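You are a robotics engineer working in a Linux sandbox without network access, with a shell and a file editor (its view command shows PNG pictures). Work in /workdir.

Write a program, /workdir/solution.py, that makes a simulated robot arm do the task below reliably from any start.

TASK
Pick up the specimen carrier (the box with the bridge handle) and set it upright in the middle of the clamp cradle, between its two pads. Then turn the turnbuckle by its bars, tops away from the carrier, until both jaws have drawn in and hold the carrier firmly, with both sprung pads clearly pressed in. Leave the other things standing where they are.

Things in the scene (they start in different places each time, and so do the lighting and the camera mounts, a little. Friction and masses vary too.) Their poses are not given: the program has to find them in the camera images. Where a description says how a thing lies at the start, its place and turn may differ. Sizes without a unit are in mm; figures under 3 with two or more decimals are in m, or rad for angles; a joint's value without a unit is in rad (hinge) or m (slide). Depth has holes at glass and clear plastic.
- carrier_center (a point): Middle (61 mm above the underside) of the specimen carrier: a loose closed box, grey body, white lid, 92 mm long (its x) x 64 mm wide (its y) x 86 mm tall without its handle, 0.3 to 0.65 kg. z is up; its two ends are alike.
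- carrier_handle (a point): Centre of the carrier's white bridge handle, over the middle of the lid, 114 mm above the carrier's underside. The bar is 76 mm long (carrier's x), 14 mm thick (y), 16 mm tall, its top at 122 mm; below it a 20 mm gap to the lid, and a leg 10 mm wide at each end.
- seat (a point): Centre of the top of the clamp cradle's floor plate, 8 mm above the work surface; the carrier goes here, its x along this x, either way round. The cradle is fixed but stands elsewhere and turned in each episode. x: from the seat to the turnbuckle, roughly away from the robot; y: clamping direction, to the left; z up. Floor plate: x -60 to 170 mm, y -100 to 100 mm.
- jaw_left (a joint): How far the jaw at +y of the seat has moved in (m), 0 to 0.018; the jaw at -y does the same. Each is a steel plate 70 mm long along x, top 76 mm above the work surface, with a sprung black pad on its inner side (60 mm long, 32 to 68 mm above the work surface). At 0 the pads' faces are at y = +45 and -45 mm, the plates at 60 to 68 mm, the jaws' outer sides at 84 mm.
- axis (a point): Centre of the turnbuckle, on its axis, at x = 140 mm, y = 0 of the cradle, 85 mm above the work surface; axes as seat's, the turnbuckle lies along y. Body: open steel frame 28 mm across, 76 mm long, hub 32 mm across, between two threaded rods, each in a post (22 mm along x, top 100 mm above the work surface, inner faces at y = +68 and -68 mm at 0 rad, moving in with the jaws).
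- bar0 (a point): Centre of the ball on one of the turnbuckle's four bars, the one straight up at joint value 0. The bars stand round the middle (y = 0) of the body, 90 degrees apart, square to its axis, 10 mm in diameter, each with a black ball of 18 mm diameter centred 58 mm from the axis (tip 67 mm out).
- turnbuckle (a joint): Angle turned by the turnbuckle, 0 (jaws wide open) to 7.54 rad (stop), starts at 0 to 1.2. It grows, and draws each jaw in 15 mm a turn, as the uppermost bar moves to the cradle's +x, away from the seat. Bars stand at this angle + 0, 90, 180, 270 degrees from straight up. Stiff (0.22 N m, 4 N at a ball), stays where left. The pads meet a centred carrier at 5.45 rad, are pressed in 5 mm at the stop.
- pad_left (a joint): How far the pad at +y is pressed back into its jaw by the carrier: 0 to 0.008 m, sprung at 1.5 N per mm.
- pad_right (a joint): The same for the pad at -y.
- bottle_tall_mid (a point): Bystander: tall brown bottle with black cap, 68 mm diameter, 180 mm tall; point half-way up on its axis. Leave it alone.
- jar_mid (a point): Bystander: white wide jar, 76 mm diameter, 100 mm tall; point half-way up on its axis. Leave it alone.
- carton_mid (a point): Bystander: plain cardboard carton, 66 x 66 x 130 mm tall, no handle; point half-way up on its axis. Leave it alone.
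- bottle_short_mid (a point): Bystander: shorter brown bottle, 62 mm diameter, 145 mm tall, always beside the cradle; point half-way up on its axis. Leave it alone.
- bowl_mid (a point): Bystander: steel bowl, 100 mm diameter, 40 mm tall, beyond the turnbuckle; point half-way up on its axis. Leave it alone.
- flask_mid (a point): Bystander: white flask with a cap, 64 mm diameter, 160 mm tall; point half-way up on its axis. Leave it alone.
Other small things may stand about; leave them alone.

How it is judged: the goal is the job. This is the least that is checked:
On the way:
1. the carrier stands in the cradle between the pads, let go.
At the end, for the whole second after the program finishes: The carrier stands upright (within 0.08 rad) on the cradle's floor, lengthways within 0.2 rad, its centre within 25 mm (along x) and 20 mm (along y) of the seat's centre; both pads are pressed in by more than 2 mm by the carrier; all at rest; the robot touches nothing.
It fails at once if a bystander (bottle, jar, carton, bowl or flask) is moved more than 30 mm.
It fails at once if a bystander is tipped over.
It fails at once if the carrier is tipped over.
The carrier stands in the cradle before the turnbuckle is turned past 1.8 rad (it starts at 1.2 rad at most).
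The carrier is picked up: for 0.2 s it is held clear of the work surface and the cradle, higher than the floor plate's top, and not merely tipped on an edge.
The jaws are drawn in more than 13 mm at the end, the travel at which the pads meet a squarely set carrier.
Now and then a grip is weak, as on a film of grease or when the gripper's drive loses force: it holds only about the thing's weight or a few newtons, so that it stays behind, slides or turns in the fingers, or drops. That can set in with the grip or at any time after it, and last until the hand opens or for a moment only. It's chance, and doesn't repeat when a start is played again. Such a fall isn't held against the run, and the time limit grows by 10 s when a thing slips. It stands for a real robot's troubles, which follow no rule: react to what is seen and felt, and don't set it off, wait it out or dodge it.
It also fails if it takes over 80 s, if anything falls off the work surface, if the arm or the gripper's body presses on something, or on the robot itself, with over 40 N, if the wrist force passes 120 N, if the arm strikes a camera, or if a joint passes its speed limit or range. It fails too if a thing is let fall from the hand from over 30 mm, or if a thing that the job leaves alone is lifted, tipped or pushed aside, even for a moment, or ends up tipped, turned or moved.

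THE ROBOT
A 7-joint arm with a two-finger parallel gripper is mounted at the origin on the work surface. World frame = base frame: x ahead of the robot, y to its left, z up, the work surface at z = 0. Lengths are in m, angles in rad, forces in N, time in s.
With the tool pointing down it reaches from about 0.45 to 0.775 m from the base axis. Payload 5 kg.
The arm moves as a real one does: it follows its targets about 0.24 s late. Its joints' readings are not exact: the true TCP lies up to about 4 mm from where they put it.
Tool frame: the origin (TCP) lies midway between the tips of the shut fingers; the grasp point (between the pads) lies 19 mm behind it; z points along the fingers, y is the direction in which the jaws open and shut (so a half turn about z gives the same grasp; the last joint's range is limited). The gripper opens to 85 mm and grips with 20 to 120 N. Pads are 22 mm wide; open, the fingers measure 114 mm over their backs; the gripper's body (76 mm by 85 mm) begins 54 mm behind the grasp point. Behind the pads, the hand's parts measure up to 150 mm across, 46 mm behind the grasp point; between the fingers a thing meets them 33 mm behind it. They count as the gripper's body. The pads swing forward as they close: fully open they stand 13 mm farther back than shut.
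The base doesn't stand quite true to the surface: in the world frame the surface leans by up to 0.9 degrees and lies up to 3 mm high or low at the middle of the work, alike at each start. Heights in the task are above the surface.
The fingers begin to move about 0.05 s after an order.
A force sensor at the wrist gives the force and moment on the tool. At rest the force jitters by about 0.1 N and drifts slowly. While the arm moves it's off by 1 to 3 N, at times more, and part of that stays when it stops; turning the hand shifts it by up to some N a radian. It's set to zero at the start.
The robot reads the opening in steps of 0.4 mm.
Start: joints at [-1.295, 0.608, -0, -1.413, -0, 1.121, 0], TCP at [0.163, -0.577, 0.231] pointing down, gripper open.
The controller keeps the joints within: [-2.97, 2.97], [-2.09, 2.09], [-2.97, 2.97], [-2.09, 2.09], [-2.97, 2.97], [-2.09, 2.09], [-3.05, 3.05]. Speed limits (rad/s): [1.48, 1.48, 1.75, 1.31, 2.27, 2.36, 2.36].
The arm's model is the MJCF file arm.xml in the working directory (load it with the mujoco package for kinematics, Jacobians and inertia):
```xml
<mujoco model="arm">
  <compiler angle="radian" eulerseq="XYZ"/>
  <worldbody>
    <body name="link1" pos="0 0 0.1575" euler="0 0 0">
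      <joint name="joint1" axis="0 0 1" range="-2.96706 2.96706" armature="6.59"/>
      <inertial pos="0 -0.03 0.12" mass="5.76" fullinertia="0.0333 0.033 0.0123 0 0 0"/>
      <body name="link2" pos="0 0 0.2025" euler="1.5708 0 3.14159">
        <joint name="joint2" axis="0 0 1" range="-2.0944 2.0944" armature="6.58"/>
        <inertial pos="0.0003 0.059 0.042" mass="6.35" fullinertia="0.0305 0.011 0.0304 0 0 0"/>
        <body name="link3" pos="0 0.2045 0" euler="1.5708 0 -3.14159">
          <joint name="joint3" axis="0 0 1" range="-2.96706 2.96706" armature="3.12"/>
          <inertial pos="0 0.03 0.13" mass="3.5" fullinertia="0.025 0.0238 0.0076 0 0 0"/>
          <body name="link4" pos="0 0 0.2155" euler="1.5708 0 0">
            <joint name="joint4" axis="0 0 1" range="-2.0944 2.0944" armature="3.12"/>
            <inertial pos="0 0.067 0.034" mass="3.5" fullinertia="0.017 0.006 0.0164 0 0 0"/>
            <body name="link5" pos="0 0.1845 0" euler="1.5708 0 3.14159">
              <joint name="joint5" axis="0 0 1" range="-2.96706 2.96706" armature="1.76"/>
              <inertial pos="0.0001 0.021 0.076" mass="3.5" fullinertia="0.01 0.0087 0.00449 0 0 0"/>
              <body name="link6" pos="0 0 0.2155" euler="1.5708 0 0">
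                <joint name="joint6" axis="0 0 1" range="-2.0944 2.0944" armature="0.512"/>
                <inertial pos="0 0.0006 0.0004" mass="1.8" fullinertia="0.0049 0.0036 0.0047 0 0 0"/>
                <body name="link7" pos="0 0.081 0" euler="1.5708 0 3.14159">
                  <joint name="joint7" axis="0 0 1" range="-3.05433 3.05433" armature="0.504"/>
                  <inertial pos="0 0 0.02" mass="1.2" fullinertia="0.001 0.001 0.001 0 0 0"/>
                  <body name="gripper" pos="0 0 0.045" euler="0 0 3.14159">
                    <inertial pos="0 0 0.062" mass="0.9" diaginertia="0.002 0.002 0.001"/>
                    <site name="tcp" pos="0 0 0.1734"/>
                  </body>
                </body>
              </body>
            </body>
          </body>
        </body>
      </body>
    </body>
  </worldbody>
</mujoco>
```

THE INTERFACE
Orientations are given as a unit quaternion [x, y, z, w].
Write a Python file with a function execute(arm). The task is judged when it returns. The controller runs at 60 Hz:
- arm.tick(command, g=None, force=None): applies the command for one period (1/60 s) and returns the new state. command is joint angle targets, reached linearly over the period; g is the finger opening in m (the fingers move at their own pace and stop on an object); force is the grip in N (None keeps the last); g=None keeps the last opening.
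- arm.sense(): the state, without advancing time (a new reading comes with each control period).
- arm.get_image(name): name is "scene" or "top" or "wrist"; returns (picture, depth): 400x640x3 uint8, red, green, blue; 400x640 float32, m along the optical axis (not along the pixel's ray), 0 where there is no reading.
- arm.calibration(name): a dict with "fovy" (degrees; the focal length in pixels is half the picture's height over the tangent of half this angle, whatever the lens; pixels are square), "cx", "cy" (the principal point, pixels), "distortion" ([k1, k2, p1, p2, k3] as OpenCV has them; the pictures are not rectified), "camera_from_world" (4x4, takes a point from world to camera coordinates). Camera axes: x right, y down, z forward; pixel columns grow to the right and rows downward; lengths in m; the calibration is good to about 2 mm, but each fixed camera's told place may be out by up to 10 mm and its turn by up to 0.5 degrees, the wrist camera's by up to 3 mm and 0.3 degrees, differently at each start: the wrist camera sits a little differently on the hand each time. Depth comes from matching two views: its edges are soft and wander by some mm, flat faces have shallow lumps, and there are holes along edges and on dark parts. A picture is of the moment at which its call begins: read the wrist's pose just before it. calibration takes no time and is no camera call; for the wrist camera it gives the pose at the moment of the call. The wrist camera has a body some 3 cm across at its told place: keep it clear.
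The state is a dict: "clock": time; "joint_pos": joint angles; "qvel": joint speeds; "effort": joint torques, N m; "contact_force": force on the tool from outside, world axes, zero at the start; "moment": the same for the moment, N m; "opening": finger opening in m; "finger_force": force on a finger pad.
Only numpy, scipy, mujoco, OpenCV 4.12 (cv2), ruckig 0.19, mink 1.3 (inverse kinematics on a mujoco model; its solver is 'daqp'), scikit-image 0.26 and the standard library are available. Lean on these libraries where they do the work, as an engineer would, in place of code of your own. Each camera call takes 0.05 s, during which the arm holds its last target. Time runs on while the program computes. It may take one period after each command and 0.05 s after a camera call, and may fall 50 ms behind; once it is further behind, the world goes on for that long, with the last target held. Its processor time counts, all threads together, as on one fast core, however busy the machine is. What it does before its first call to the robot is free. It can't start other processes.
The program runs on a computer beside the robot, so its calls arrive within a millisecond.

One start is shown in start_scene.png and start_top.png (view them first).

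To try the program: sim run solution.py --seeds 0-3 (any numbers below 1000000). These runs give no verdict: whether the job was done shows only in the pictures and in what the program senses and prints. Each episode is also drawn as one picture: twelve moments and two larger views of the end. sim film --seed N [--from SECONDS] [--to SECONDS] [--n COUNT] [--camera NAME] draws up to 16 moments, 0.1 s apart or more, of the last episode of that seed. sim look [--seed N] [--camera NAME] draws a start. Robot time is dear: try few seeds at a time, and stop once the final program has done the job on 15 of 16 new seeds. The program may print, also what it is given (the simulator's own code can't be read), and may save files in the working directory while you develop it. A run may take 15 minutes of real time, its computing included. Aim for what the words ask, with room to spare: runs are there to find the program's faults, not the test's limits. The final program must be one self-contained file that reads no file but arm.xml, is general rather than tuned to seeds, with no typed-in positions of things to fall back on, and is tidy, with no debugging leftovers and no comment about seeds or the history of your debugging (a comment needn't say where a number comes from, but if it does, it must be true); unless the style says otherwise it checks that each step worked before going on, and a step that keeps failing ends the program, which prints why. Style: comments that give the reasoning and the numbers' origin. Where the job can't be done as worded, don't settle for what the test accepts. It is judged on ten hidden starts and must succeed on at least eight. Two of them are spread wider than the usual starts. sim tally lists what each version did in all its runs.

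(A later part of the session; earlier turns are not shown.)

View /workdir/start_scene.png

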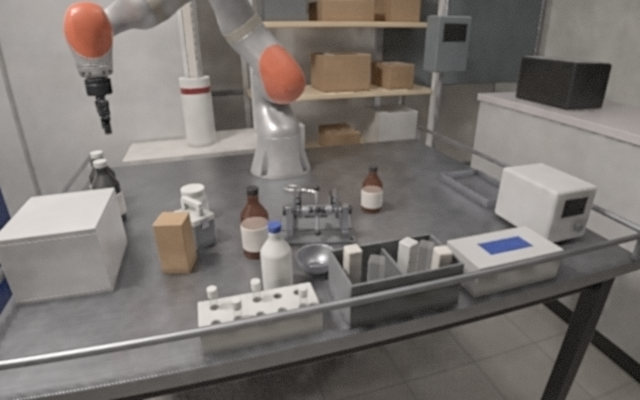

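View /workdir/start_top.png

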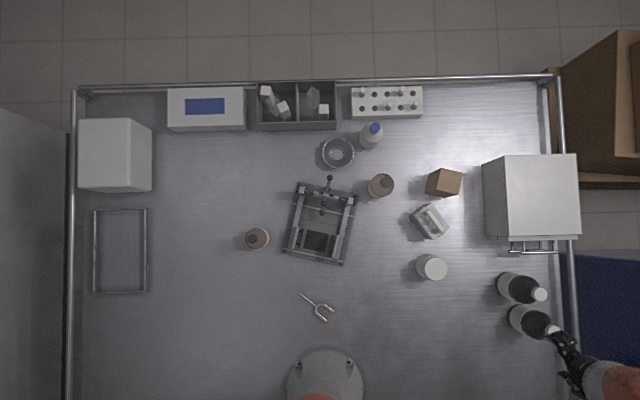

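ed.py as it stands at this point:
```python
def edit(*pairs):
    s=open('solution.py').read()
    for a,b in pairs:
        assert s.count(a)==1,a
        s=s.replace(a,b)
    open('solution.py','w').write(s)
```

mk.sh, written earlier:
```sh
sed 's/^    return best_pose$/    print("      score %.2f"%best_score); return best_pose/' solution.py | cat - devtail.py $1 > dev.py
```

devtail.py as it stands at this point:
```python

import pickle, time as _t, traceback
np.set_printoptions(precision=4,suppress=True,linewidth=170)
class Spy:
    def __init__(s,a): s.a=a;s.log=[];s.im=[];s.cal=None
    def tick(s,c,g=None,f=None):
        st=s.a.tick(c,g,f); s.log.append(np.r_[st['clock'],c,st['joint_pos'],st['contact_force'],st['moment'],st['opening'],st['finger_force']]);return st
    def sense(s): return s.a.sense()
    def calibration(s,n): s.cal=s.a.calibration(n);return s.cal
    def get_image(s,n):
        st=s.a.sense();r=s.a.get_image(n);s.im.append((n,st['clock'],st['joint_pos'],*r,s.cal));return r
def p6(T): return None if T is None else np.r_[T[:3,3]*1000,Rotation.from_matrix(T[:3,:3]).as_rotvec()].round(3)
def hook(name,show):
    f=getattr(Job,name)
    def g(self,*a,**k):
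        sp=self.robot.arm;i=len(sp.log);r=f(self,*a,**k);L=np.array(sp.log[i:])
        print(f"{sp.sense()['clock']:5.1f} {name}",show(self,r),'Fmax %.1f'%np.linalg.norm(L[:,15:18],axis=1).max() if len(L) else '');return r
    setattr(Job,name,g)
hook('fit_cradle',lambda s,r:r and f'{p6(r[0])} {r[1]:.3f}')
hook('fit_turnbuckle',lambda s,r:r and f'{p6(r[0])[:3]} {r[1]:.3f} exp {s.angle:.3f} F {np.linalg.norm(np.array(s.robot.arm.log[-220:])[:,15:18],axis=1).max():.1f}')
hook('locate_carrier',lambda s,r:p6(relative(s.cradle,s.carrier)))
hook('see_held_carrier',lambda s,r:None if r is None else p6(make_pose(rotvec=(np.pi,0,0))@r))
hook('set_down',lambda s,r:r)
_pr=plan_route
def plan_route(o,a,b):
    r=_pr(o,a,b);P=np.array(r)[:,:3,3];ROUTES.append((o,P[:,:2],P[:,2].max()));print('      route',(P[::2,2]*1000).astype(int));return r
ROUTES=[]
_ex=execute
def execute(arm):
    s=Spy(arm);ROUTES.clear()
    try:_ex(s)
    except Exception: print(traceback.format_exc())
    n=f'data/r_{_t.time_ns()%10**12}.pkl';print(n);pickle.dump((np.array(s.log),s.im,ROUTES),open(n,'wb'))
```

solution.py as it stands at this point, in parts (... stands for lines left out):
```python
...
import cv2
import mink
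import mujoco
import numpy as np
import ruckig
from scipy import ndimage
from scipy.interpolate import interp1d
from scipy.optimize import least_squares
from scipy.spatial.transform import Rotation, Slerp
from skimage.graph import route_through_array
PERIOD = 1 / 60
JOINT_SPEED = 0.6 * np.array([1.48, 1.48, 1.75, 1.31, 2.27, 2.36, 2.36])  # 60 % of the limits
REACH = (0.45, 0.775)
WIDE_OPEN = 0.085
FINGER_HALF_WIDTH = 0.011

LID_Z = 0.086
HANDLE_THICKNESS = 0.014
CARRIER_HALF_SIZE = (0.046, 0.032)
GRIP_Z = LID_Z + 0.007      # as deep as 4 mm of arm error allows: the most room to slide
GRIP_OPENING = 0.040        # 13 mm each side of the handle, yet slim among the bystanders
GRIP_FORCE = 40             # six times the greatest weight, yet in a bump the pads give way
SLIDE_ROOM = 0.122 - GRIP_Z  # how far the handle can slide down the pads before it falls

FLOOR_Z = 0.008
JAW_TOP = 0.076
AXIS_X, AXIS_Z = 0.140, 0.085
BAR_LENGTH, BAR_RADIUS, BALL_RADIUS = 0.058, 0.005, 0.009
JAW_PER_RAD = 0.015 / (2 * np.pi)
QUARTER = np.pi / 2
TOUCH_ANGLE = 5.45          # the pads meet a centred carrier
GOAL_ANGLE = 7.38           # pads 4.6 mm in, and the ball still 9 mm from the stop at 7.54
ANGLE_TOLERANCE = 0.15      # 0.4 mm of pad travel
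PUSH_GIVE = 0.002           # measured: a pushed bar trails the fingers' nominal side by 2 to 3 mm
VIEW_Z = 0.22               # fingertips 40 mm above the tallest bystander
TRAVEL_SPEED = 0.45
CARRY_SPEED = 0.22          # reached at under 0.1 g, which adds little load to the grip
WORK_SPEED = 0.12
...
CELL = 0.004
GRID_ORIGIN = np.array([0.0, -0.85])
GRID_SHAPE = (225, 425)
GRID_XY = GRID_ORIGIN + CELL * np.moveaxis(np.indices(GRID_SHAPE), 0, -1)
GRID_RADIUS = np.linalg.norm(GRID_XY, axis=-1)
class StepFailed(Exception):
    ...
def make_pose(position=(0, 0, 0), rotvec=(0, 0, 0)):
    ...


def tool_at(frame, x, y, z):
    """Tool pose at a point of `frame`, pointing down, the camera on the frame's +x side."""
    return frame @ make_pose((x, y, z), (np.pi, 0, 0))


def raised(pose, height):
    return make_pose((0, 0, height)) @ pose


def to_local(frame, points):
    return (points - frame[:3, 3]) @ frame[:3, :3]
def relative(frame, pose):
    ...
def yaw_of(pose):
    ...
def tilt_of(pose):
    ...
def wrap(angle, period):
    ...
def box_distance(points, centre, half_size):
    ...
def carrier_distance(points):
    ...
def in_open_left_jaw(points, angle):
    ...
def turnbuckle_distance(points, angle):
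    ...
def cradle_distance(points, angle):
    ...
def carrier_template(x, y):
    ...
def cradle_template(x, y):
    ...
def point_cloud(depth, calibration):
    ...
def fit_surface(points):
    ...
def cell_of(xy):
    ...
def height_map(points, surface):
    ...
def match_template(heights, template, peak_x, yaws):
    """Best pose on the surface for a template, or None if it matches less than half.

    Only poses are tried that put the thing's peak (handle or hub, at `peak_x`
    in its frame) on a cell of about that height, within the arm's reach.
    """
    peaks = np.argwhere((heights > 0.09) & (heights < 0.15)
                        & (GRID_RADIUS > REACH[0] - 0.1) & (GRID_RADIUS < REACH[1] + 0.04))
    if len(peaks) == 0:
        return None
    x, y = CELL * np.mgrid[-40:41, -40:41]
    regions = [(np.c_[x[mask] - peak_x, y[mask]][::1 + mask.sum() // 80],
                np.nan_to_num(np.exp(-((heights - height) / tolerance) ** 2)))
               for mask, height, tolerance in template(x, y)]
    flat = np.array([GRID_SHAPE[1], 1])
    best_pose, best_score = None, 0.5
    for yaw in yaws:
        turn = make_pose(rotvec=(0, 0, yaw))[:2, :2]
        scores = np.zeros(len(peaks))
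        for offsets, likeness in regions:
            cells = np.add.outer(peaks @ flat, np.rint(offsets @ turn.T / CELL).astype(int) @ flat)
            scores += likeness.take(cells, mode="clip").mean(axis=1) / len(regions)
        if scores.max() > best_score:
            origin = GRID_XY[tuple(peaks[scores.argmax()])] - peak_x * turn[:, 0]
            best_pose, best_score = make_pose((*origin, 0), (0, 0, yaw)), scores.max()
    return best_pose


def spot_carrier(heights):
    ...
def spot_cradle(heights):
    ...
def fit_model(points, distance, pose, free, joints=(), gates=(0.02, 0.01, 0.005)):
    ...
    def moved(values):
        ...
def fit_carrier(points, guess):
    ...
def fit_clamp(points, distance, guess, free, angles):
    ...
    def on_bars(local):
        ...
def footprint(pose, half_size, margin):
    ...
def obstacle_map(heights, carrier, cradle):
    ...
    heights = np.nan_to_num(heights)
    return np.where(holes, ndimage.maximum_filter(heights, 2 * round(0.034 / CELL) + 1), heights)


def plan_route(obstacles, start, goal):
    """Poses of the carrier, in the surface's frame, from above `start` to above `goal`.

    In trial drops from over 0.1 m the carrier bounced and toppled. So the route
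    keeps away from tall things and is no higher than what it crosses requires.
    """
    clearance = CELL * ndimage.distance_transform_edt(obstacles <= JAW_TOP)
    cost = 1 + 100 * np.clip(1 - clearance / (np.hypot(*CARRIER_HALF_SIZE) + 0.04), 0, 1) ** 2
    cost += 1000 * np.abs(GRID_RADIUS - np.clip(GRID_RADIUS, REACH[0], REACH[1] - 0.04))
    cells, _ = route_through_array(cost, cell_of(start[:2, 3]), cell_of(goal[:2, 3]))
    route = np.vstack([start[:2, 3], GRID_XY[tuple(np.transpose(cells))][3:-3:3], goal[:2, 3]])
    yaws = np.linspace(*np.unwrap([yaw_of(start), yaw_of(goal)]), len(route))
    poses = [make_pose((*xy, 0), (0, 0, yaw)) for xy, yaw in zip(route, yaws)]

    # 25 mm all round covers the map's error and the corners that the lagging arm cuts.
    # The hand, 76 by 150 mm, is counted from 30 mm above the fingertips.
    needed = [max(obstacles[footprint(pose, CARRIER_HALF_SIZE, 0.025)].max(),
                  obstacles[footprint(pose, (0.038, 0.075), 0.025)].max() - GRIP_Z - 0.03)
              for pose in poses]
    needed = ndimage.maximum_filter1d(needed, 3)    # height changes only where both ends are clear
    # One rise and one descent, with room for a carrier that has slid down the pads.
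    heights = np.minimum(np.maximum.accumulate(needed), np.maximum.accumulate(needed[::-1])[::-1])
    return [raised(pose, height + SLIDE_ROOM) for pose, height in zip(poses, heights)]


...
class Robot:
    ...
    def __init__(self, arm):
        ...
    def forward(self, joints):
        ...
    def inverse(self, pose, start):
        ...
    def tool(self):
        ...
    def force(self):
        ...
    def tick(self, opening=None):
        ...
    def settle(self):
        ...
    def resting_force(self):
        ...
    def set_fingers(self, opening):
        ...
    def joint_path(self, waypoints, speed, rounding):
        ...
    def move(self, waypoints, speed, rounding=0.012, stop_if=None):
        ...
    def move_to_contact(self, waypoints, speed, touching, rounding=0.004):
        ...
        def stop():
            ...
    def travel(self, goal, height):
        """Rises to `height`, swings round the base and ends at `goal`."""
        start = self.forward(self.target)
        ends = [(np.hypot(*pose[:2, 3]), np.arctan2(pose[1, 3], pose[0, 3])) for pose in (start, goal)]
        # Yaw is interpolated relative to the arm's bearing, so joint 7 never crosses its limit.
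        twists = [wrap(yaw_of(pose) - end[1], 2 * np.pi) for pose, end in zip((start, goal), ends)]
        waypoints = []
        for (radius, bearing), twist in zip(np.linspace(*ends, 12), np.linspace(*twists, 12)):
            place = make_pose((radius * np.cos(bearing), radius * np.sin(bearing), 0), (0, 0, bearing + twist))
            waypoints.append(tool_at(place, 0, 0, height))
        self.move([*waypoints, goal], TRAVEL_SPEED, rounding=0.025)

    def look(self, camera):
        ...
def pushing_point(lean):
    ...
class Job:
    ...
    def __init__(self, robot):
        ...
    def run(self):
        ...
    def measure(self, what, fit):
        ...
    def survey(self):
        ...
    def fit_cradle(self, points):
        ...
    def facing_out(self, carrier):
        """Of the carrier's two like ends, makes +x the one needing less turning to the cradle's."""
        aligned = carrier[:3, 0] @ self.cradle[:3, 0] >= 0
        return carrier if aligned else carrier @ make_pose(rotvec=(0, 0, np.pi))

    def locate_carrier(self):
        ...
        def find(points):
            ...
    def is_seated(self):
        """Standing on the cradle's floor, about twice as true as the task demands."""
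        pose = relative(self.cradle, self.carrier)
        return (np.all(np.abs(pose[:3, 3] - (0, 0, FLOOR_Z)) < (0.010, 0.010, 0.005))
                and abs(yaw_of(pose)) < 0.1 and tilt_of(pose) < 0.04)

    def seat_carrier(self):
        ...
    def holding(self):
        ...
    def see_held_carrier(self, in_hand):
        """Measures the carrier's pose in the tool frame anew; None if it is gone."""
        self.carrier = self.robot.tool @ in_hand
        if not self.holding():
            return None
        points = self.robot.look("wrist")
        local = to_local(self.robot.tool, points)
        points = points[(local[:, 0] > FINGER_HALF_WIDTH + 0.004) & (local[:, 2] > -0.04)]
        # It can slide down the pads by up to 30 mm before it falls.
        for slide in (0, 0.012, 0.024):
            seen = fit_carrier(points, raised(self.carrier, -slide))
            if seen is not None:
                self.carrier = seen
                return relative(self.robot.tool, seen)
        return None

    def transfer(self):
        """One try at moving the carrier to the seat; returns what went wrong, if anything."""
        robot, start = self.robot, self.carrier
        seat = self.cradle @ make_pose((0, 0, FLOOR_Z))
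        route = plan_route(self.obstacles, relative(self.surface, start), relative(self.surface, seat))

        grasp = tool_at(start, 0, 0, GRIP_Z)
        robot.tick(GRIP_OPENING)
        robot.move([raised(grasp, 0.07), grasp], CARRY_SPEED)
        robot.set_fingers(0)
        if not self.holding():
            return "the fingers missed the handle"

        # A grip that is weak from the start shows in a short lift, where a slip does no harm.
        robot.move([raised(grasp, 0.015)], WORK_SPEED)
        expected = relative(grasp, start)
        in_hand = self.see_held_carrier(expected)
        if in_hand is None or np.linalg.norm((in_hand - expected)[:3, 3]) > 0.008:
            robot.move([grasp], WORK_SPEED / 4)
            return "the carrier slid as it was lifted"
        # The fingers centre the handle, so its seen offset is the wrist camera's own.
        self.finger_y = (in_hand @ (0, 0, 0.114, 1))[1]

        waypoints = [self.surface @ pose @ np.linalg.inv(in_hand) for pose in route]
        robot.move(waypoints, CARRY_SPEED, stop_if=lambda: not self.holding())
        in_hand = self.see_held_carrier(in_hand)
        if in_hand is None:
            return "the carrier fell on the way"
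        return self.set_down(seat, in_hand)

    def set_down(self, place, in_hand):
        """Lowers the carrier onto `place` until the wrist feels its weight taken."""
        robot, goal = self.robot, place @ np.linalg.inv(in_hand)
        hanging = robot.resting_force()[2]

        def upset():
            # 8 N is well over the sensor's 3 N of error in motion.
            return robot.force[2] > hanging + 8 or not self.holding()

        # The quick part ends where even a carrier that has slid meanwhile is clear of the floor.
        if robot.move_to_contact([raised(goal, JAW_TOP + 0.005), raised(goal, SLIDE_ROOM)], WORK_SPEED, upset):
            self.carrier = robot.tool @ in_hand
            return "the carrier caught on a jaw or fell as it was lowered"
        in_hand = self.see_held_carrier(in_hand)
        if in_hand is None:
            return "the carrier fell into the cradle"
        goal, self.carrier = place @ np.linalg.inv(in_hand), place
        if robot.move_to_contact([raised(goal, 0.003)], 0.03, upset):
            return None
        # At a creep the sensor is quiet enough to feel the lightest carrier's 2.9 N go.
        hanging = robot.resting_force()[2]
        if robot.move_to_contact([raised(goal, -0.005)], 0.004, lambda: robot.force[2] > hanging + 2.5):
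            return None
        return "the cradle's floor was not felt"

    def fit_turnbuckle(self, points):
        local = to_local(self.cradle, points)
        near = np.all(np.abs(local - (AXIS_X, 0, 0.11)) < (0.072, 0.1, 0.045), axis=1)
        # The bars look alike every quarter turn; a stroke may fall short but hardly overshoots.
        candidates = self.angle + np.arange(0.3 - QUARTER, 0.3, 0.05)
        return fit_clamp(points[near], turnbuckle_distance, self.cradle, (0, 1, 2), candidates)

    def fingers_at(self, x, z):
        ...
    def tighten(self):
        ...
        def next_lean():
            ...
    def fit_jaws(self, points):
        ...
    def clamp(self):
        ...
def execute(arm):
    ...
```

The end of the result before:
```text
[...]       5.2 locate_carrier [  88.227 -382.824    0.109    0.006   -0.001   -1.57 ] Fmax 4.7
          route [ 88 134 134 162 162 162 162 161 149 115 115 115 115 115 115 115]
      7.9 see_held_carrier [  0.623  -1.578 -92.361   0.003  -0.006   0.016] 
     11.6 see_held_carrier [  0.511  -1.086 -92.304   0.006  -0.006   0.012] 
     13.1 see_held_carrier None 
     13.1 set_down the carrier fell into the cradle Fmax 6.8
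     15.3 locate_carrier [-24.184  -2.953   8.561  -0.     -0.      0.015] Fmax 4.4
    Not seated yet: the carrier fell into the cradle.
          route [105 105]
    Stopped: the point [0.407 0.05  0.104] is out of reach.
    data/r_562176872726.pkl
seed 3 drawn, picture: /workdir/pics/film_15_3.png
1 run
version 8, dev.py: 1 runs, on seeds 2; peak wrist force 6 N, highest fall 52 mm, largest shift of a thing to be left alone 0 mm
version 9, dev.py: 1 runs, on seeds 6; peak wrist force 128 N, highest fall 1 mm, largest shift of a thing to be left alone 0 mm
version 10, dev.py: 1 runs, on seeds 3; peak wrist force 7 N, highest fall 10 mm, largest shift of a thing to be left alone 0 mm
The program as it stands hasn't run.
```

```bash
cd /workdir; sim film --seed 2 --from 8.5 --to 9.6 --n 12 --camera wrist; cp $(ls -t pics/part_*|head -1) pics/m.png
```

View /workdir/pics/m.png

```text
picture: /workdir/pics/part_2_2.png
```

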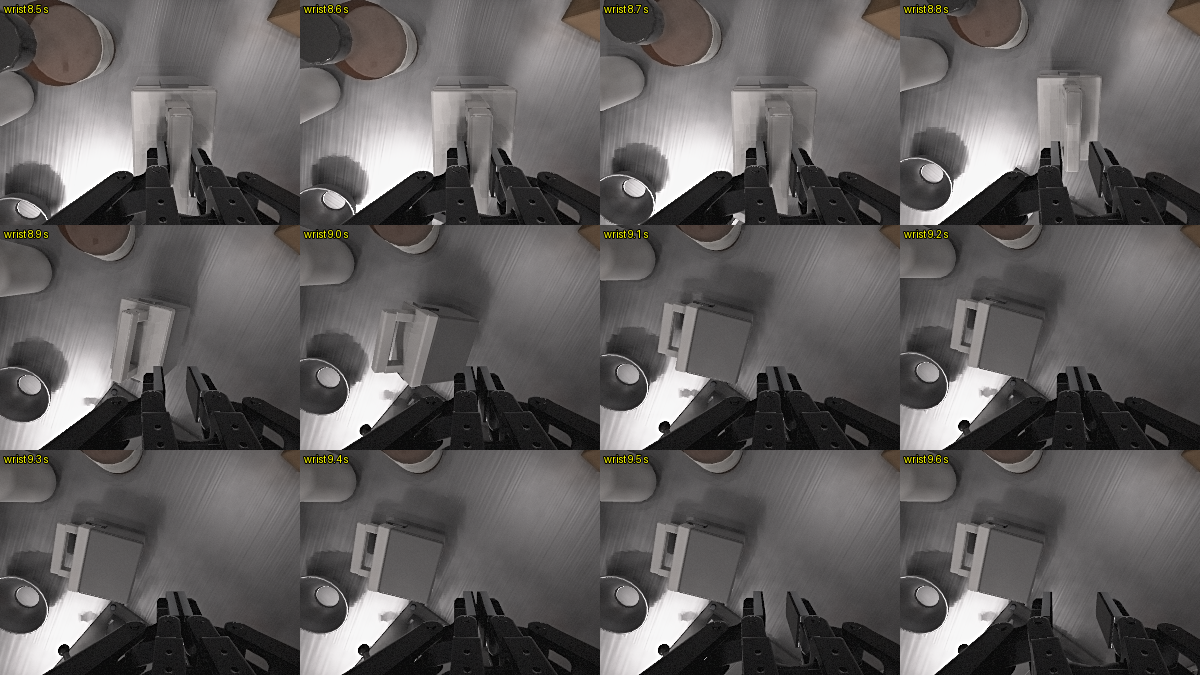

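```bash
cd /workdir; python - <<'E'
from ed import edit
s=open('solution.py').read()
edit(
("GRIP_FORCE = 40             # six times the greatest weight, yet in a bump the pads give way","GRIP_FORCE = 40             # six times the heaviest carrier's weight"),
("In trial drops from over 0.1 m the carrier bounced and toppled. So the route\n    keeps","In trial drops from 50 mm and more the carrier toppled. So the route\n    keeps"),
("def raised(pose, height):",'''def lean_needed(pose):
    """Angle by which the hand must lean outwards to reach a point near the base.

    By arm.xml the wrist lies 0.299 m behind the TCP, and the elbow's limit keeps
    it 0.41 m from the shoulder; 0.43 m leaves a margin.
    """
    return np.arcsin(np.clip((0.43 - np.hypot(*pose[:2, 3])) / 0.299, 0, 0.3))


def leaning(pose):
    """A tool pose, turned about the TCP by the lean it needs."""
    tangent = np.array([-pose[1, 3], pose[0, 3], 0]) / np.hypot(*pose[:2, 3])
    return make_pose(pose[:3, 3], lean_needed(pose) * tangent) @ make_pose(-pose[:3, 3]) @ pose


def raised(pose, height):'''),
("self.move([*waypoints, goal], TRAVEL_SPEED","self.move([leaning(pose) for pose in (*waypoints, goal)], TRAVEL_SPEED"),
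("""        grasp = tool_at(start, 0, 0, GRIP_Z)
""","""        # Turned about the pads' own axis, the hand can lean while the carrier hangs level.
        lean = max(lean_needed(start), lean_needed(seat))
        grasp = tool_at(start, 0, 0, GRIP_Z + FINGER_HALF_WIDTH * lean) @ make_pose(rotvec=(0, -lean, 0))
"""),
("""        if in_hand is None or np.linalg.norm((in_hand - expected)[:3, 3]) > 0.008:
            robot.move([grasp], WORK_SPEED / 4)
""","""        if in_hand is None:
            return "the carrier stayed behind"
        # Firm grips were measured within 3 mm of the expected pose, and at the ordered force.
        if (np.linalg.norm((in_hand - expected)[:3, 3]) > 0.008
                or robot.state["finger_force"] < GRIP_FORCE / 3):
            self.touch_down(start, in_hand)
"""),
('"the carrier slid as it was lifted"','"the grip was weak"'),
("return self.set_down(seat, in_hand)","return self.lower_into(seat, in_hand)"),
(s[s.index("    def set_down"):s.index("    def fit_turnbuckle")],'''    def lower(self, waypoints, speed, threshold):
        """Moves down; True if stopped by `threshold` newtons of support or by losing the carrier."""
        robot = self.robot
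        hanging = robot.resting_force()[2]
        return robot.move_to_contact(waypoints, speed,
                                     lambda: robot.force[2] > hanging + threshold or not self.holding())

    def lower_into(self, seat, in_hand):
        """Lowers the carrier between the pads; returns what went wrong, if anything."""
        goal = seat @ np.linalg.inv(in_hand)
        # The quick part ends where even a carrier that has slid meanwhile is clear of the
        # floor. Its 8 N threshold is well over the sensor's 3 N of error in motion.
        if self.lower([raised(goal, JAW_TOP + 0.005), raised(goal, SLIDE_ROOM)], WORK_SPEED, 8):
            self.carrier = self.robot.tool @ in_hand
            if self.holding():
                raise StepFailed("the carrier is caught on a jaw, too high to be let go")
            return "the carrier fell as it was lowered"
        in_hand = self.see_held_carrier(in_hand)
        if in_hand is None:
            return "the carrier fell as it was lowered"
        return None if self.touch_down(seat, in_hand) else "the cradle's floor was not felt"

    def touch_down(self, place, in_hand):
        """Sets the carrier on `place`, just below it; False if no support was felt.

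        This contact was measured at about 100 N per mm, hence the low speeds. At
        the final creep the sensor is quiet enough to feel the lightest carrier's 2.9 N go.
        """
        goal, self.carrier = place @ np.linalg.inv(in_hand), place
        if self.robot.tool[2, 3] > goal[2, 3] + 0.003 and self.lower([raised(goal, 0.002)], 0.015, 5):
            return True
        return self.lower([raised(goal, -0.005)], 0.004, 2.5)

'''),
("""                return relative(self.robot.tool, seen)
        return None
""","""                return relative(self.robot.tool, seen)
        return in_hand      # not seen, but still felt: no reason to let go
"""),
("""        # It can slide down the pads by up to 30 mm before it falls.
        for slide in (0, 0.012, 0.024):""","""        for slide in np.linspace(0, SLIDE_ROOM, 3):"""),
)
E
sed -i "s/hook('set_down'/hook('touch_down'/" devtail.py
for p in "6 0.45" "3 6.0"; do set -- $p; sh mk.sh drop.py; echo "DELAY=$2" >> dev.py; sim run dev.py --seeds $1 | grep -v score; done
```

```text
seed 6: ran (52.28 s, 0.68 s of it while the program computed)
  peaks (forces smoothed over 0.04 s; joint_speed as a share of its limit): {'wrist_N': 12.02, 'joint_speed': 0.6}
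  printed:
      3.4 fit_cradle [473.778  99.259   5.382   0.006   0.016   0.05 ] 0.380 
      5.5 locate_carrier [  41.275 -192.458    0.104   -0.001    0.004    0.952] Fmax 3.5
          route [ 45  50 105 105 105 105 105 105]
      8.2 see_held_carrier [  -0.059   -1.861 -106.056    0.008   -0.012    0.008] 
      9.3 touch_down True Fmax 3.9
     11.6 locate_carrier [  40.183 -194.071   -0.014   -0.       0.002    0.934] Fmax 3.3
    Not seated yet: the grip was weak.
          route [ 45  46  61 105 105 105 105 105 105]
     14.3 see_held_carrier [  1.288  -1.813 -93.361   0.005   0.      0.006] 
     16.7 see_held_carrier [  1.164  -1.687 -93.334   0.007   0.001   0.006] 
     18.1 see_held_carrier [  1.316  -1.844 -93.37    0.007   0.001   0.007] 
     21.6 touch_down True Fmax 10.0
     23.8 locate_carrier [-1.104  0.135  8.328  0.     0.002 -0.012] Fmax 4.7
     25.5 fit_turnbuckle [474.034  99.473   5.216] 0.377 exp 0.380 F 17.0 
     29.1 fit_turnbuckle [474.148  99.531   5.317] 1.034 exp 1.090 F 11.5 
     33.9 fit_turnbuckle [474.513  99.472   5.235] 2.601 exp 2.660 F 10.8 
     38.6 fit_turnbuckle [474.202  99.442   5.285] 4.179 exp 4.231 F 10.7 
     43.4 fit_turnbuckle [474.482  99.414   5.224] 5.746 exp 5.801 F 10.6 
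     48.7 fit_turnbuckle [473.865  99.354   5.308] 7.327 exp 7.373 F 11.9 
     50.9 locate_carrier [-0.884  0.141  8.424  0.005  0.     0.001] Fmax 4.1
    Clamped: turnbuckle at 7.33 rad, jaws seen 17.7 mm in, pads pressed in by an estimated 4.6 and 4.3 mm.
    data/r_21530100519.pkl
seed 6 drawn, picture: /workdir/pics/film_16_6.png
1 run
seed 3: ran (53.88 s, 0.62 s of it while the program computed)
  peaks (forces smoothed over 0.04 s; joint_speed as a share of its limit): {'wrist_N': 11.73, 'joint_speed': 0.56}
  printed:
      3.2 fit_cradle [429.12   55.003   1.853   0.006   0.016   0.056] 0.116 
      5.2 locate_carrier [  87.513 -382.911   -0.004    0.003   -0.      -1.57 ] Fmax 4.7
          route [ 88 134 134 162 162 162 162 161 149 115 115 115 115 115 115 115]
      7.9 see_held_carrier [  0.505  -1.56  -92.327   0.005  -0.005   0.015] 
     11.6 see_held_carrier [  0.253  -1.359 -92.189   0.004  -0.003   0.015] 
     13.1 see_held_carrier None 
     15.3 locate_carrier [-18.128   4.997   8.557   0.001   0.002  -0.054] Fmax 4.5
    Not seated yet: the carrier fell as it was lowered.
          route [105]
     18.0 see_held_carrier [  5.499  -1.145 -92.61    0.006  -0.056   0.006] 
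     19.3 see_held_carrier [  5.616  -0.585 -92.655   0.01   -0.057   0.004] 
     20.8 see_held_carrier [  5.7    -1.057 -92.683   0.007  -0.058   0.01 ] 
     23.8 touch_down True Fmax 5.9
     26.1 locate_carrier [-0.752  0.255  8.551  0.     0.001 -0.021] Fmax 3.4
     27.6 fit_turnbuckle [429.669  54.793   2.442] 0.109 exp 0.116 F 6.0 
     31.4 fit_turnbuckle [429.534  54.86    2.714] 1.102 exp 1.089 F 11.9 
     36.0 fit_turnbuckle [429.972  54.772   2.552] 2.659 exp 2.659 F 11.4 
     40.6 fit_turnbuckle [429.475  54.88    2.771] 4.243 exp 4.231 F 12.0 
     45.2 fit_turnbuckle [430.008  54.882   2.615] 5.797 exp 5.801 F 11.1 
     50.4 fit_turnbuckle [429.368  54.78    2.786] 7.387 exp 7.373 F 11.7 
     52.5 locate_carrier [-0.809  0.257  7.606  0.002  0.002 -0.011] Fmax 3.9
    Clamped: turnbuckle at 7.39 rad, jaws seen 17.3 mm in, pads pressed in by an estimated 4.9 and 4.4 mm.
    data/r_84339350158.pkl
seed 3 drawn, picture: /workdir/pics/film_17_3.png
1 run
```

```bash
cd /workdir; python - <<'E'
from ed import edit
s=open('solution.py').read()
edit(
(s[s.index("    def lower_into"):s.index("    def touch_down")],'''    def lower_into(self, seat, in_hand):
        """Lowers the carrier between the pads; returns what went wrong, if anything."""
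        for _ in range(3):
            goal = seat @ np.linalg.inv(in_hand)
            # The quick part ends where even a carrier that has slid meanwhile is clear of the
            # floor. Its 8 N threshold is well over the sensor's 3 N of error in motion.
            jolted = self.lower([raised(goal, JAW_TOP + 0.005), raised(goal, SLIDE_ROOM)], WORK_SPEED, 8)
            in_hand = self.see_held_carrier(in_hand)
            if in_hand is None:
                return "the carrier fell as it was lowered"
            if not jolted:
                return None if self.touch_down(seat, in_hand) else "the cradle's floor was not felt"
            self.robot.move([raised(self.robot.tool, 0.01)], WORK_SPEED)
        raise StepFailed("the carrier keeps catching on a jaw, too high to be let go")

'''),
('''        """Standing on the cradle's floor, about twice as true as the task demands."""''',
 '''        """Standing on the cradle's floor, at least twice as true as the task demands.

        Sideways only 2 mm is allowed: an offset that friction keeps is lost to one pad's 4.6 mm.
        """'''),
("(0.010, 0.010, 0.005)","(0.010, 0.002, 0.005)"),
("abs(yaw_of(pose)) < 0.1 ","abs(yaw_of(pose)) < 0.06 "),
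('''        """Of the carrier's two like ends, makes +x the one needing less turning to the cradle's."""
        aligned = carrier[:3, 0] @ self.cradle[:3, 0] >= 0
''','''        """Makes +x the end that points both outwards (for joint 7's range) and along the cradle."""
        outwards = carrier[:2, 3] / np.hypot(*carrier[:2, 3])
        aligned = carrier[:2, 0] @ (outwards + self.cradle[:2, 0]) >= 0
'''))
E
cat > t3.py <<'E'
import pickle,glob,os
src=open('solution.py').read().replace("    return best_pose\n","    return best_pose,best_score\n").replace("None, 0.5","None, 0.0");exec(src)
for f in sorted(glob.glob('data/r_*'),key=os.path.getmtime)[:7]:
    im=pickle.load(open(f,'rb'))[1];P=point_cloud(*im[0][4:]);H=height_map(P,fit_surface(P));o=[]
    for fn,hs in((spot_carrier,(.05,.04)),(spot_cradle,(.22,.11))):
        p,s=fn(H);G=H.copy();G[footprint(p,hs,.01)]=0;o+=[s,fn(G)[1]]
    print(np.round(o,2))
# kinematics at extreme layouts
class A:
    q=np.array([-1.295,.608,0,-1.413,0,1.121,0]);v=0
    def sense(s): return dict(joint_pos=s.q)
    def tick(s,q,g,f): s.v=max(s.v,(abs(q-s.q)*60/JOINT_SPEED*.6).max());s.q=q;return s.sense()
for seat,car in [((.38,0,.6),(.62,-.42,2.0)),((.39,.05,-.6),(.40,-.25,1.1)),((.55,.25,.5),(.74,-.1,-1.2)),((.58,-.05,0),(.45,-.45,1.2))]:
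    a=A();R=Robot(a);j=Job(R);j.cradle=S=make_pose((*seat[:2],0),(0,0,seat[2]));C=j.facing_out(make_pose((*car[:2],0),(0,0,car[2])))
    try:
        R.travel(tool_at(S,.08,0,.22),.29);R.travel(tool_at(C,-.01,0,.22),.22);l=max(lean_needed(S),lean_needed(C))
        g=tool_at(C,0,0,GRIP_Z)@make_pose(rotvec=(0,-l,0));R.move([g],.2);h=relative(C,g)
        R.move([p@h for p in plan_route(np.full(GRID_SHAPE,.18),C,S)],.22);R.move([S@h],.1);R.travel(tool_at(S,-.01,0,.22),.22)
        R.move([j.fingers_at(*pushing_point(x)) for x in np.linspace(-.65,1.1,9)],.07);print('ok',a.v)
    except StepFailed as e: print(seat,car,e)
E
python t3.py; sim run solution.py --seeds 100-103
```

```text
[0.74 0.43 0.83 0.49]
[0.77 0.42 0.77 0.39]
[0.75 0.48 0.72 0.39]
[0.77 0.47 0.72 0.44]
[0.79 0.42 0.74 0.39]
[0.75 0.44 0.71 0.4 ]
[0.78 0.46 0.8  0.44]
(0.38, 0, 0.6) (0.62, -0.42, 2.0) the point [ 0.62  -0.42   0.283] is out of reach
ok 0.6000000000000149
ok 0.6000000000000153
ok 0.48913446828457996
seed 100: ran (46.51 s, 0.57 s of it while the program computed)
  peaks (forces smoothed over 0.04 s; joint_speed as a share of its limit): {'wrist_N': 12.88, 'joint_speed': 0.6}
  printed:
    Clamped: turnbuckle at 7.36 rad, jaws seen 17.5 mm in, pads pressed in by an estimated 4.1 and 5.0 mm.
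seed 101: ran (47.86 s, 0.61 s of it while the program computed)
  peaks (forces smoothed over 0.04 s; joint_speed as a share of its limit): {'wrist_N': 12.41, 'joint_speed': 0.6}
  printed:
    Clamped: turnbuckle at 7.36 rad, jaws seen 17.8 mm in, pads pressed in by an estimated 4.0 and 5.1 mm.
seed 102: ran (48.34 s, 0.59 s of it while the program computed)
  peaks (forces smoothed over 0.04 s; joint_speed as a share of its limit): {'wrist_N': 13.33, 'joint_speed': 0.58}
  printed:
    Clamped: turnbuckle at 7.46 rad, jaws seen 17.9 mm in, pads pressed in by an estimated 4.9 and 4.7 mm.
seed 103: ran (41.92 s, 0.63 s of it while the program computed)
  peaks (forces smoothed over 0.04 s; joint_speed as a share of its limit): {'wrist_N': 11.79, 'joint_speed': 0.59}
  printed:
    Clamped: turnbuckle at 7.38 rad, jaws seen 18.0 mm in, pads pressed in by an estimated 4.2 and 5.0 mm.
seed 100 drawn, picture: /workdir/pics/film_21_100.png
seed 101 drawn, picture: /workdir/pics/film_21_101.png
seed 102 drawn, picture: /workdir/pics/film_21_102.png
seed 103 drawn, picture: /workdir/pics/film_21_103.png
4 run
```

```bash
cd /workdir; sim run solution.py --seeds 104-109 | grep -v drawn; sim run solution.py --seeds 110-115 | grep -v drawn; sim tally | tail -5
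python - <<'E'
import cv2,glob,numpy as np
I=[]
for s in range(100,116):
    im=cv2.imread(sorted(glob.glob(f'pics/film_*_{s}.png'))[-1])[675:]
    I.append(cv2.putText(cv2.resize(np.hstack([im[:340,150:500],im[60:400,680:1130]]),(660,280)),str(s),(5,30),0,.9,(0,255,255),2))
I+=[I[0]*0]*2
cv2.imwrite('pics/m.png',np.vstack([np.hstack(I[i:i+3]) for i in range(0,18,3)]))
E
```

View /workdir/pics/m.png

```text
seed 104: ran (45.54 s, 0.74 s of it while the program computed)
  peaks (forces smoothed over 0.04 s; joint_speed as a share of its limit): {'wrist_N': 11.37, 'joint_speed': 0.53}
  printed:
    Clamped: turnbuckle at 7.35 rad, jaws seen 17.6 mm in, pads pressed in by an estimated 3.9 and 5.1 mm.
seed 105: ran (47.09 s, 0.69 s of it while the program computed)
  peaks (forces smoothed over 0.04 s; joint_speed as a share of its limit): {'wrist_N': 11.1, 'joint_speed': 0.6}
  printed:
    Clamped: turnbuckle at 7.38 rad, jaws seen 17.4 mm in, pads pressed in by an estimated 5.1 and 4.1 mm.
seed 106: ran (47.22 s, 0.52 s of it while the program computed)
  peaks (forces smoothed over 0.04 s; joint_speed as a share of its limit): {'wrist_N': 11.3, 'joint_speed': 0.6}
  printed:
    Clamped: turnbuckle at 7.36 rad, jaws seen 18.0 mm in, pads pressed in by an estimated 4.6 and 4.5 mm.
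seed 107: ran (45.73 s, 0.68 s of it while the program computed)
  peaks (forces smoothed over 0.04 s; joint_speed as a share of its limit): {'wrist_N': 12.01, 'joint_speed': 0.52}
  printed:
    Clamped: turnbuckle at 7.41 rad, jaws seen 17.9 mm in, pads pressed in by an estimated 4.5 and 4.8 mm.
seed 108: ran (43.87 s, 0.62 s of it while the program computed)
  peaks (forces smoothed over 0.04 s; joint_speed as a share of its limit): {'wrist_N': 13.66, 'joint_speed': 0.54}
  printed:
    Clamped: turnbuckle at 7.40 rad, jaws seen 17.5 mm in, pads pressed in by an estimated 4.0 and 5.3 mm.
seed 109: ran (48.36 s, 0.62 s of it while the program computed)
  peaks (forces smoothed over 0.04 s; joint_speed as a share of its limit): {'wrist_N': 12.03, 'joint_speed': 0.58}
  printed:
    Clamped: turnbuckle at 7.39 rad, jaws seen 17.5 mm in, pads pressed in by an estimated 3.6 and 5.7 mm.
6 run
seed 110: ran (43.68 s, 0.69 s of it while the program computed)
  peaks (forces smoothed over 0.04 s; joint_speed as a share of its limit): {'wrist_N': 10.97, 'joint_speed': 0.59}
  printed:
    Clamped: turnbuckle at 7.33 rad, jaws seen 17.8 mm in, pads pressed in by an estimated 3.4 and 5.5 mm.
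seed 111: ran (43.28 s, 0.79 s of it while the program computed)
  peaks (forces smoothed over 0.04 s; joint_speed as a share of its limit): {'wrist_N': 11.16, 'joint_speed': 0.54}
  printed:
    Clamped: turnbuckle at 7.35 rad, jaws seen 18.0 mm in, pads pressed in by an estimated 4.3 and 4.8 mm.
seed 112: ran (46.44 s, 0.56 s of it while the program computed)
  peaks (forces smoothed over 0.04 s; joint_speed as a share of its limit): {'wrist_N': 11.51, 'joint_speed': 0.54}
  printed:
    Clamped: turnbuckle at 7.38 rad, jaws seen 17.8 mm in, pads pressed in by an estimated 5.1 and 4.1 mm.
seed 113: ran (56.45 s, 0.78 s of it while the program computed)
  peaks (forces smoothed over 0.04 s; joint_speed as a share of its limit): {'wrist_N': 12.14, 'joint_speed': 0.6}
  printed:
    Not seated yet: the carrier stands askew.
    Clamped: turnbuckle at 7.41 rad, jaws seen 17.7 mm in, pads pressed in by an estimated 3.3 and 6.1 mm.
seed 114: ran (45.51 s, 0.51 s of it while the program computed)
  peaks (forces smoothed over 0.04 s; joint_speed as a share of its limit): {'wrist_N': 11.95, 'joint_speed': 0.55}
  printed:
    Clamped: turnbuckle at 7.38 rad, jaws seen 18.0 mm in, pads pressed in by an estimated 4.6 and 4.6 mm.
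seed 115: ran (44.78 s, 0.6 s of it while the program computed)
  peaks (forces smoothed over 0.04 s; joint_speed as a share of its limit): {'wrist_N': 12.68, 'joint_speed': 0.59}
  printed:
    Clamped: turnbuckle at 7.44 rad, jaws seen 18.3 mm in, pads pressed in by an estimated 5.3 and 4.2 mm.
6 run
version 9, dev.py: 1 runs, on seeds 6; peak wrist force 128 N, highest fall 1 mm, largest shift of a thing to be left alone 0 mm
version 10, dev.py: 1 runs, on seeds 3; peak wrist force 7 N, highest fall 10 mm, largest shift of a thing to be left alone 0 mm
version 11, dev.py: 1 runs, on seeds 6; peak wrist force 12 N, highest fall 1 mm, largest shift of a thing to be left alone 0 mm
version 12, dev.py: 1 runs, on seeds 3; peak wrist force 12 N, highest fall 10 mm, largest shift of a thing to be left alone 0 mm
version 13, solution.py as it stands: 16 runs, on seeds 100-115; peak wrist force 14 N, highest fall 0 mm, largest shift of a thing to be left alone 0 mm
```

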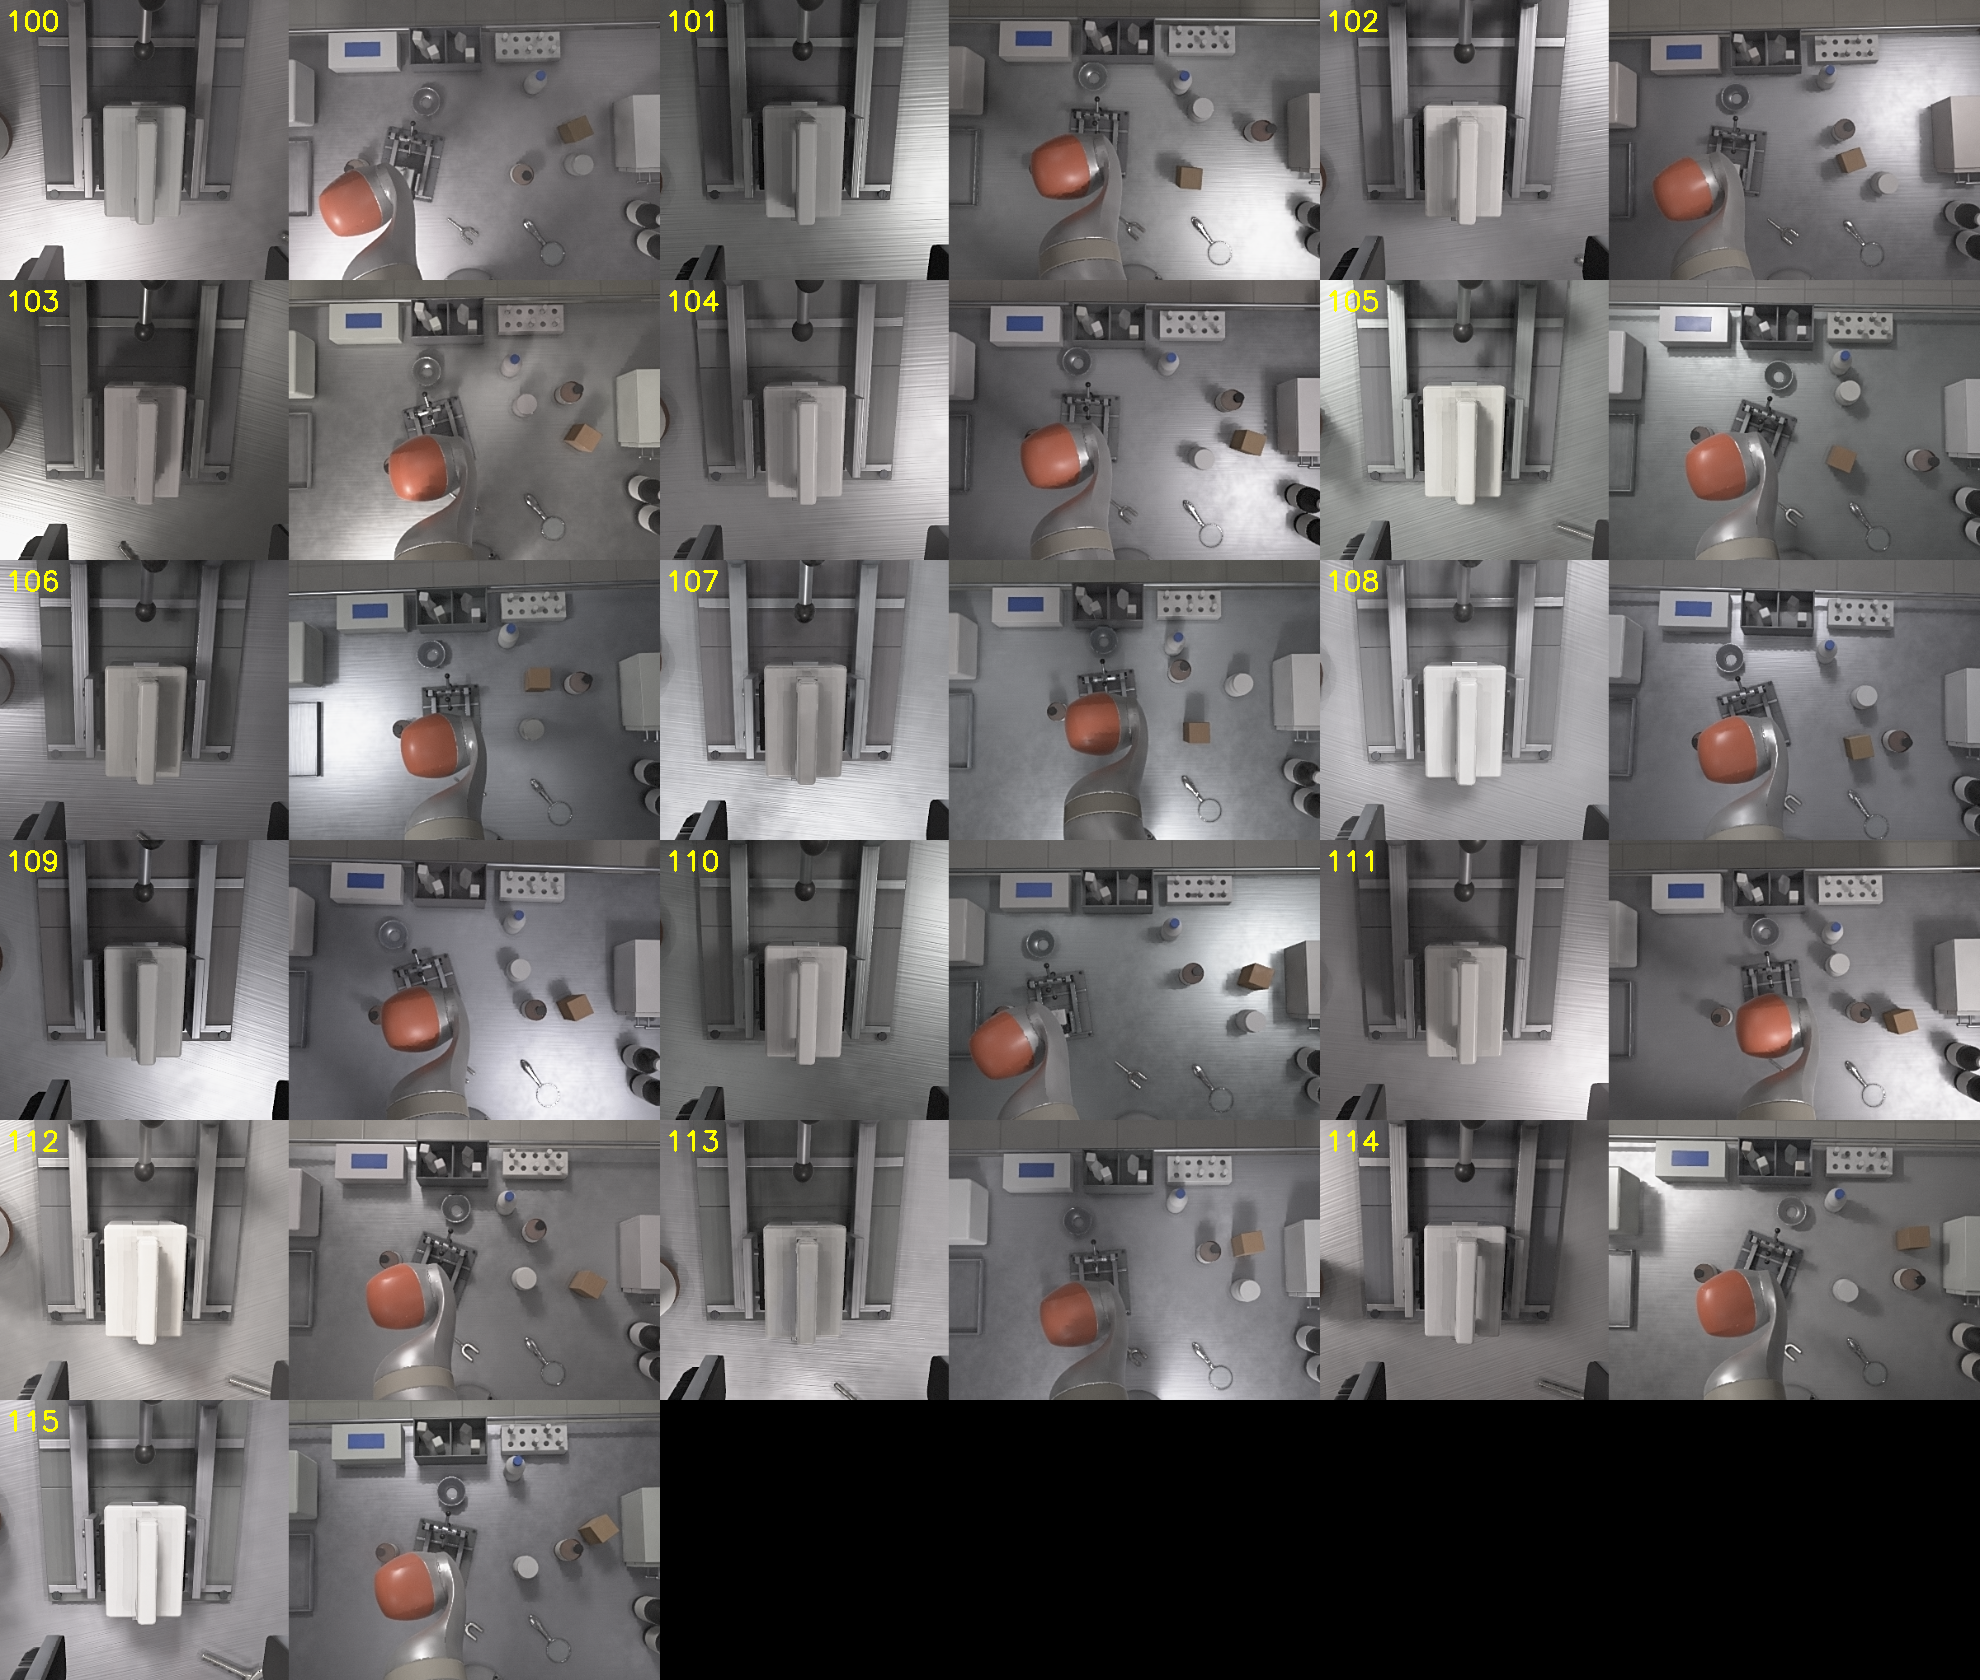

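```bash
cd /workdir; mkdir -p dev && mv probe?.py proto.py vis.py t.py t2.py t3.py lg.py sh.py rt.py ed.py drop.py dev.py devtail.py mk.sh data dev/; python - <<'E'
import re
s=open('solution.py').read();compile(s,'s','exec')
print('unused:',[n for n in re.findall(r'^\s*def (\w+)',s,re.M)+re.findall(r'^([A-Z_]+) =',s,re.M) if len(re.findall(rf'\b{n}\b',s))<2])
E
grep -nEi "seed|pickle|open\(|todo|debug" solution.py; ls; sim tally | tail -1
```

```text
unused: ['execute']
arm.xml
dev
pics
solution.py
start_scene.png
start_top.png
version 13, solution.py as it stands: 16 runs, on seeds 100-115; peak wrist force 14 N, highest fall 0 mm, largest shift of a thing to be left alone 0 mm
```

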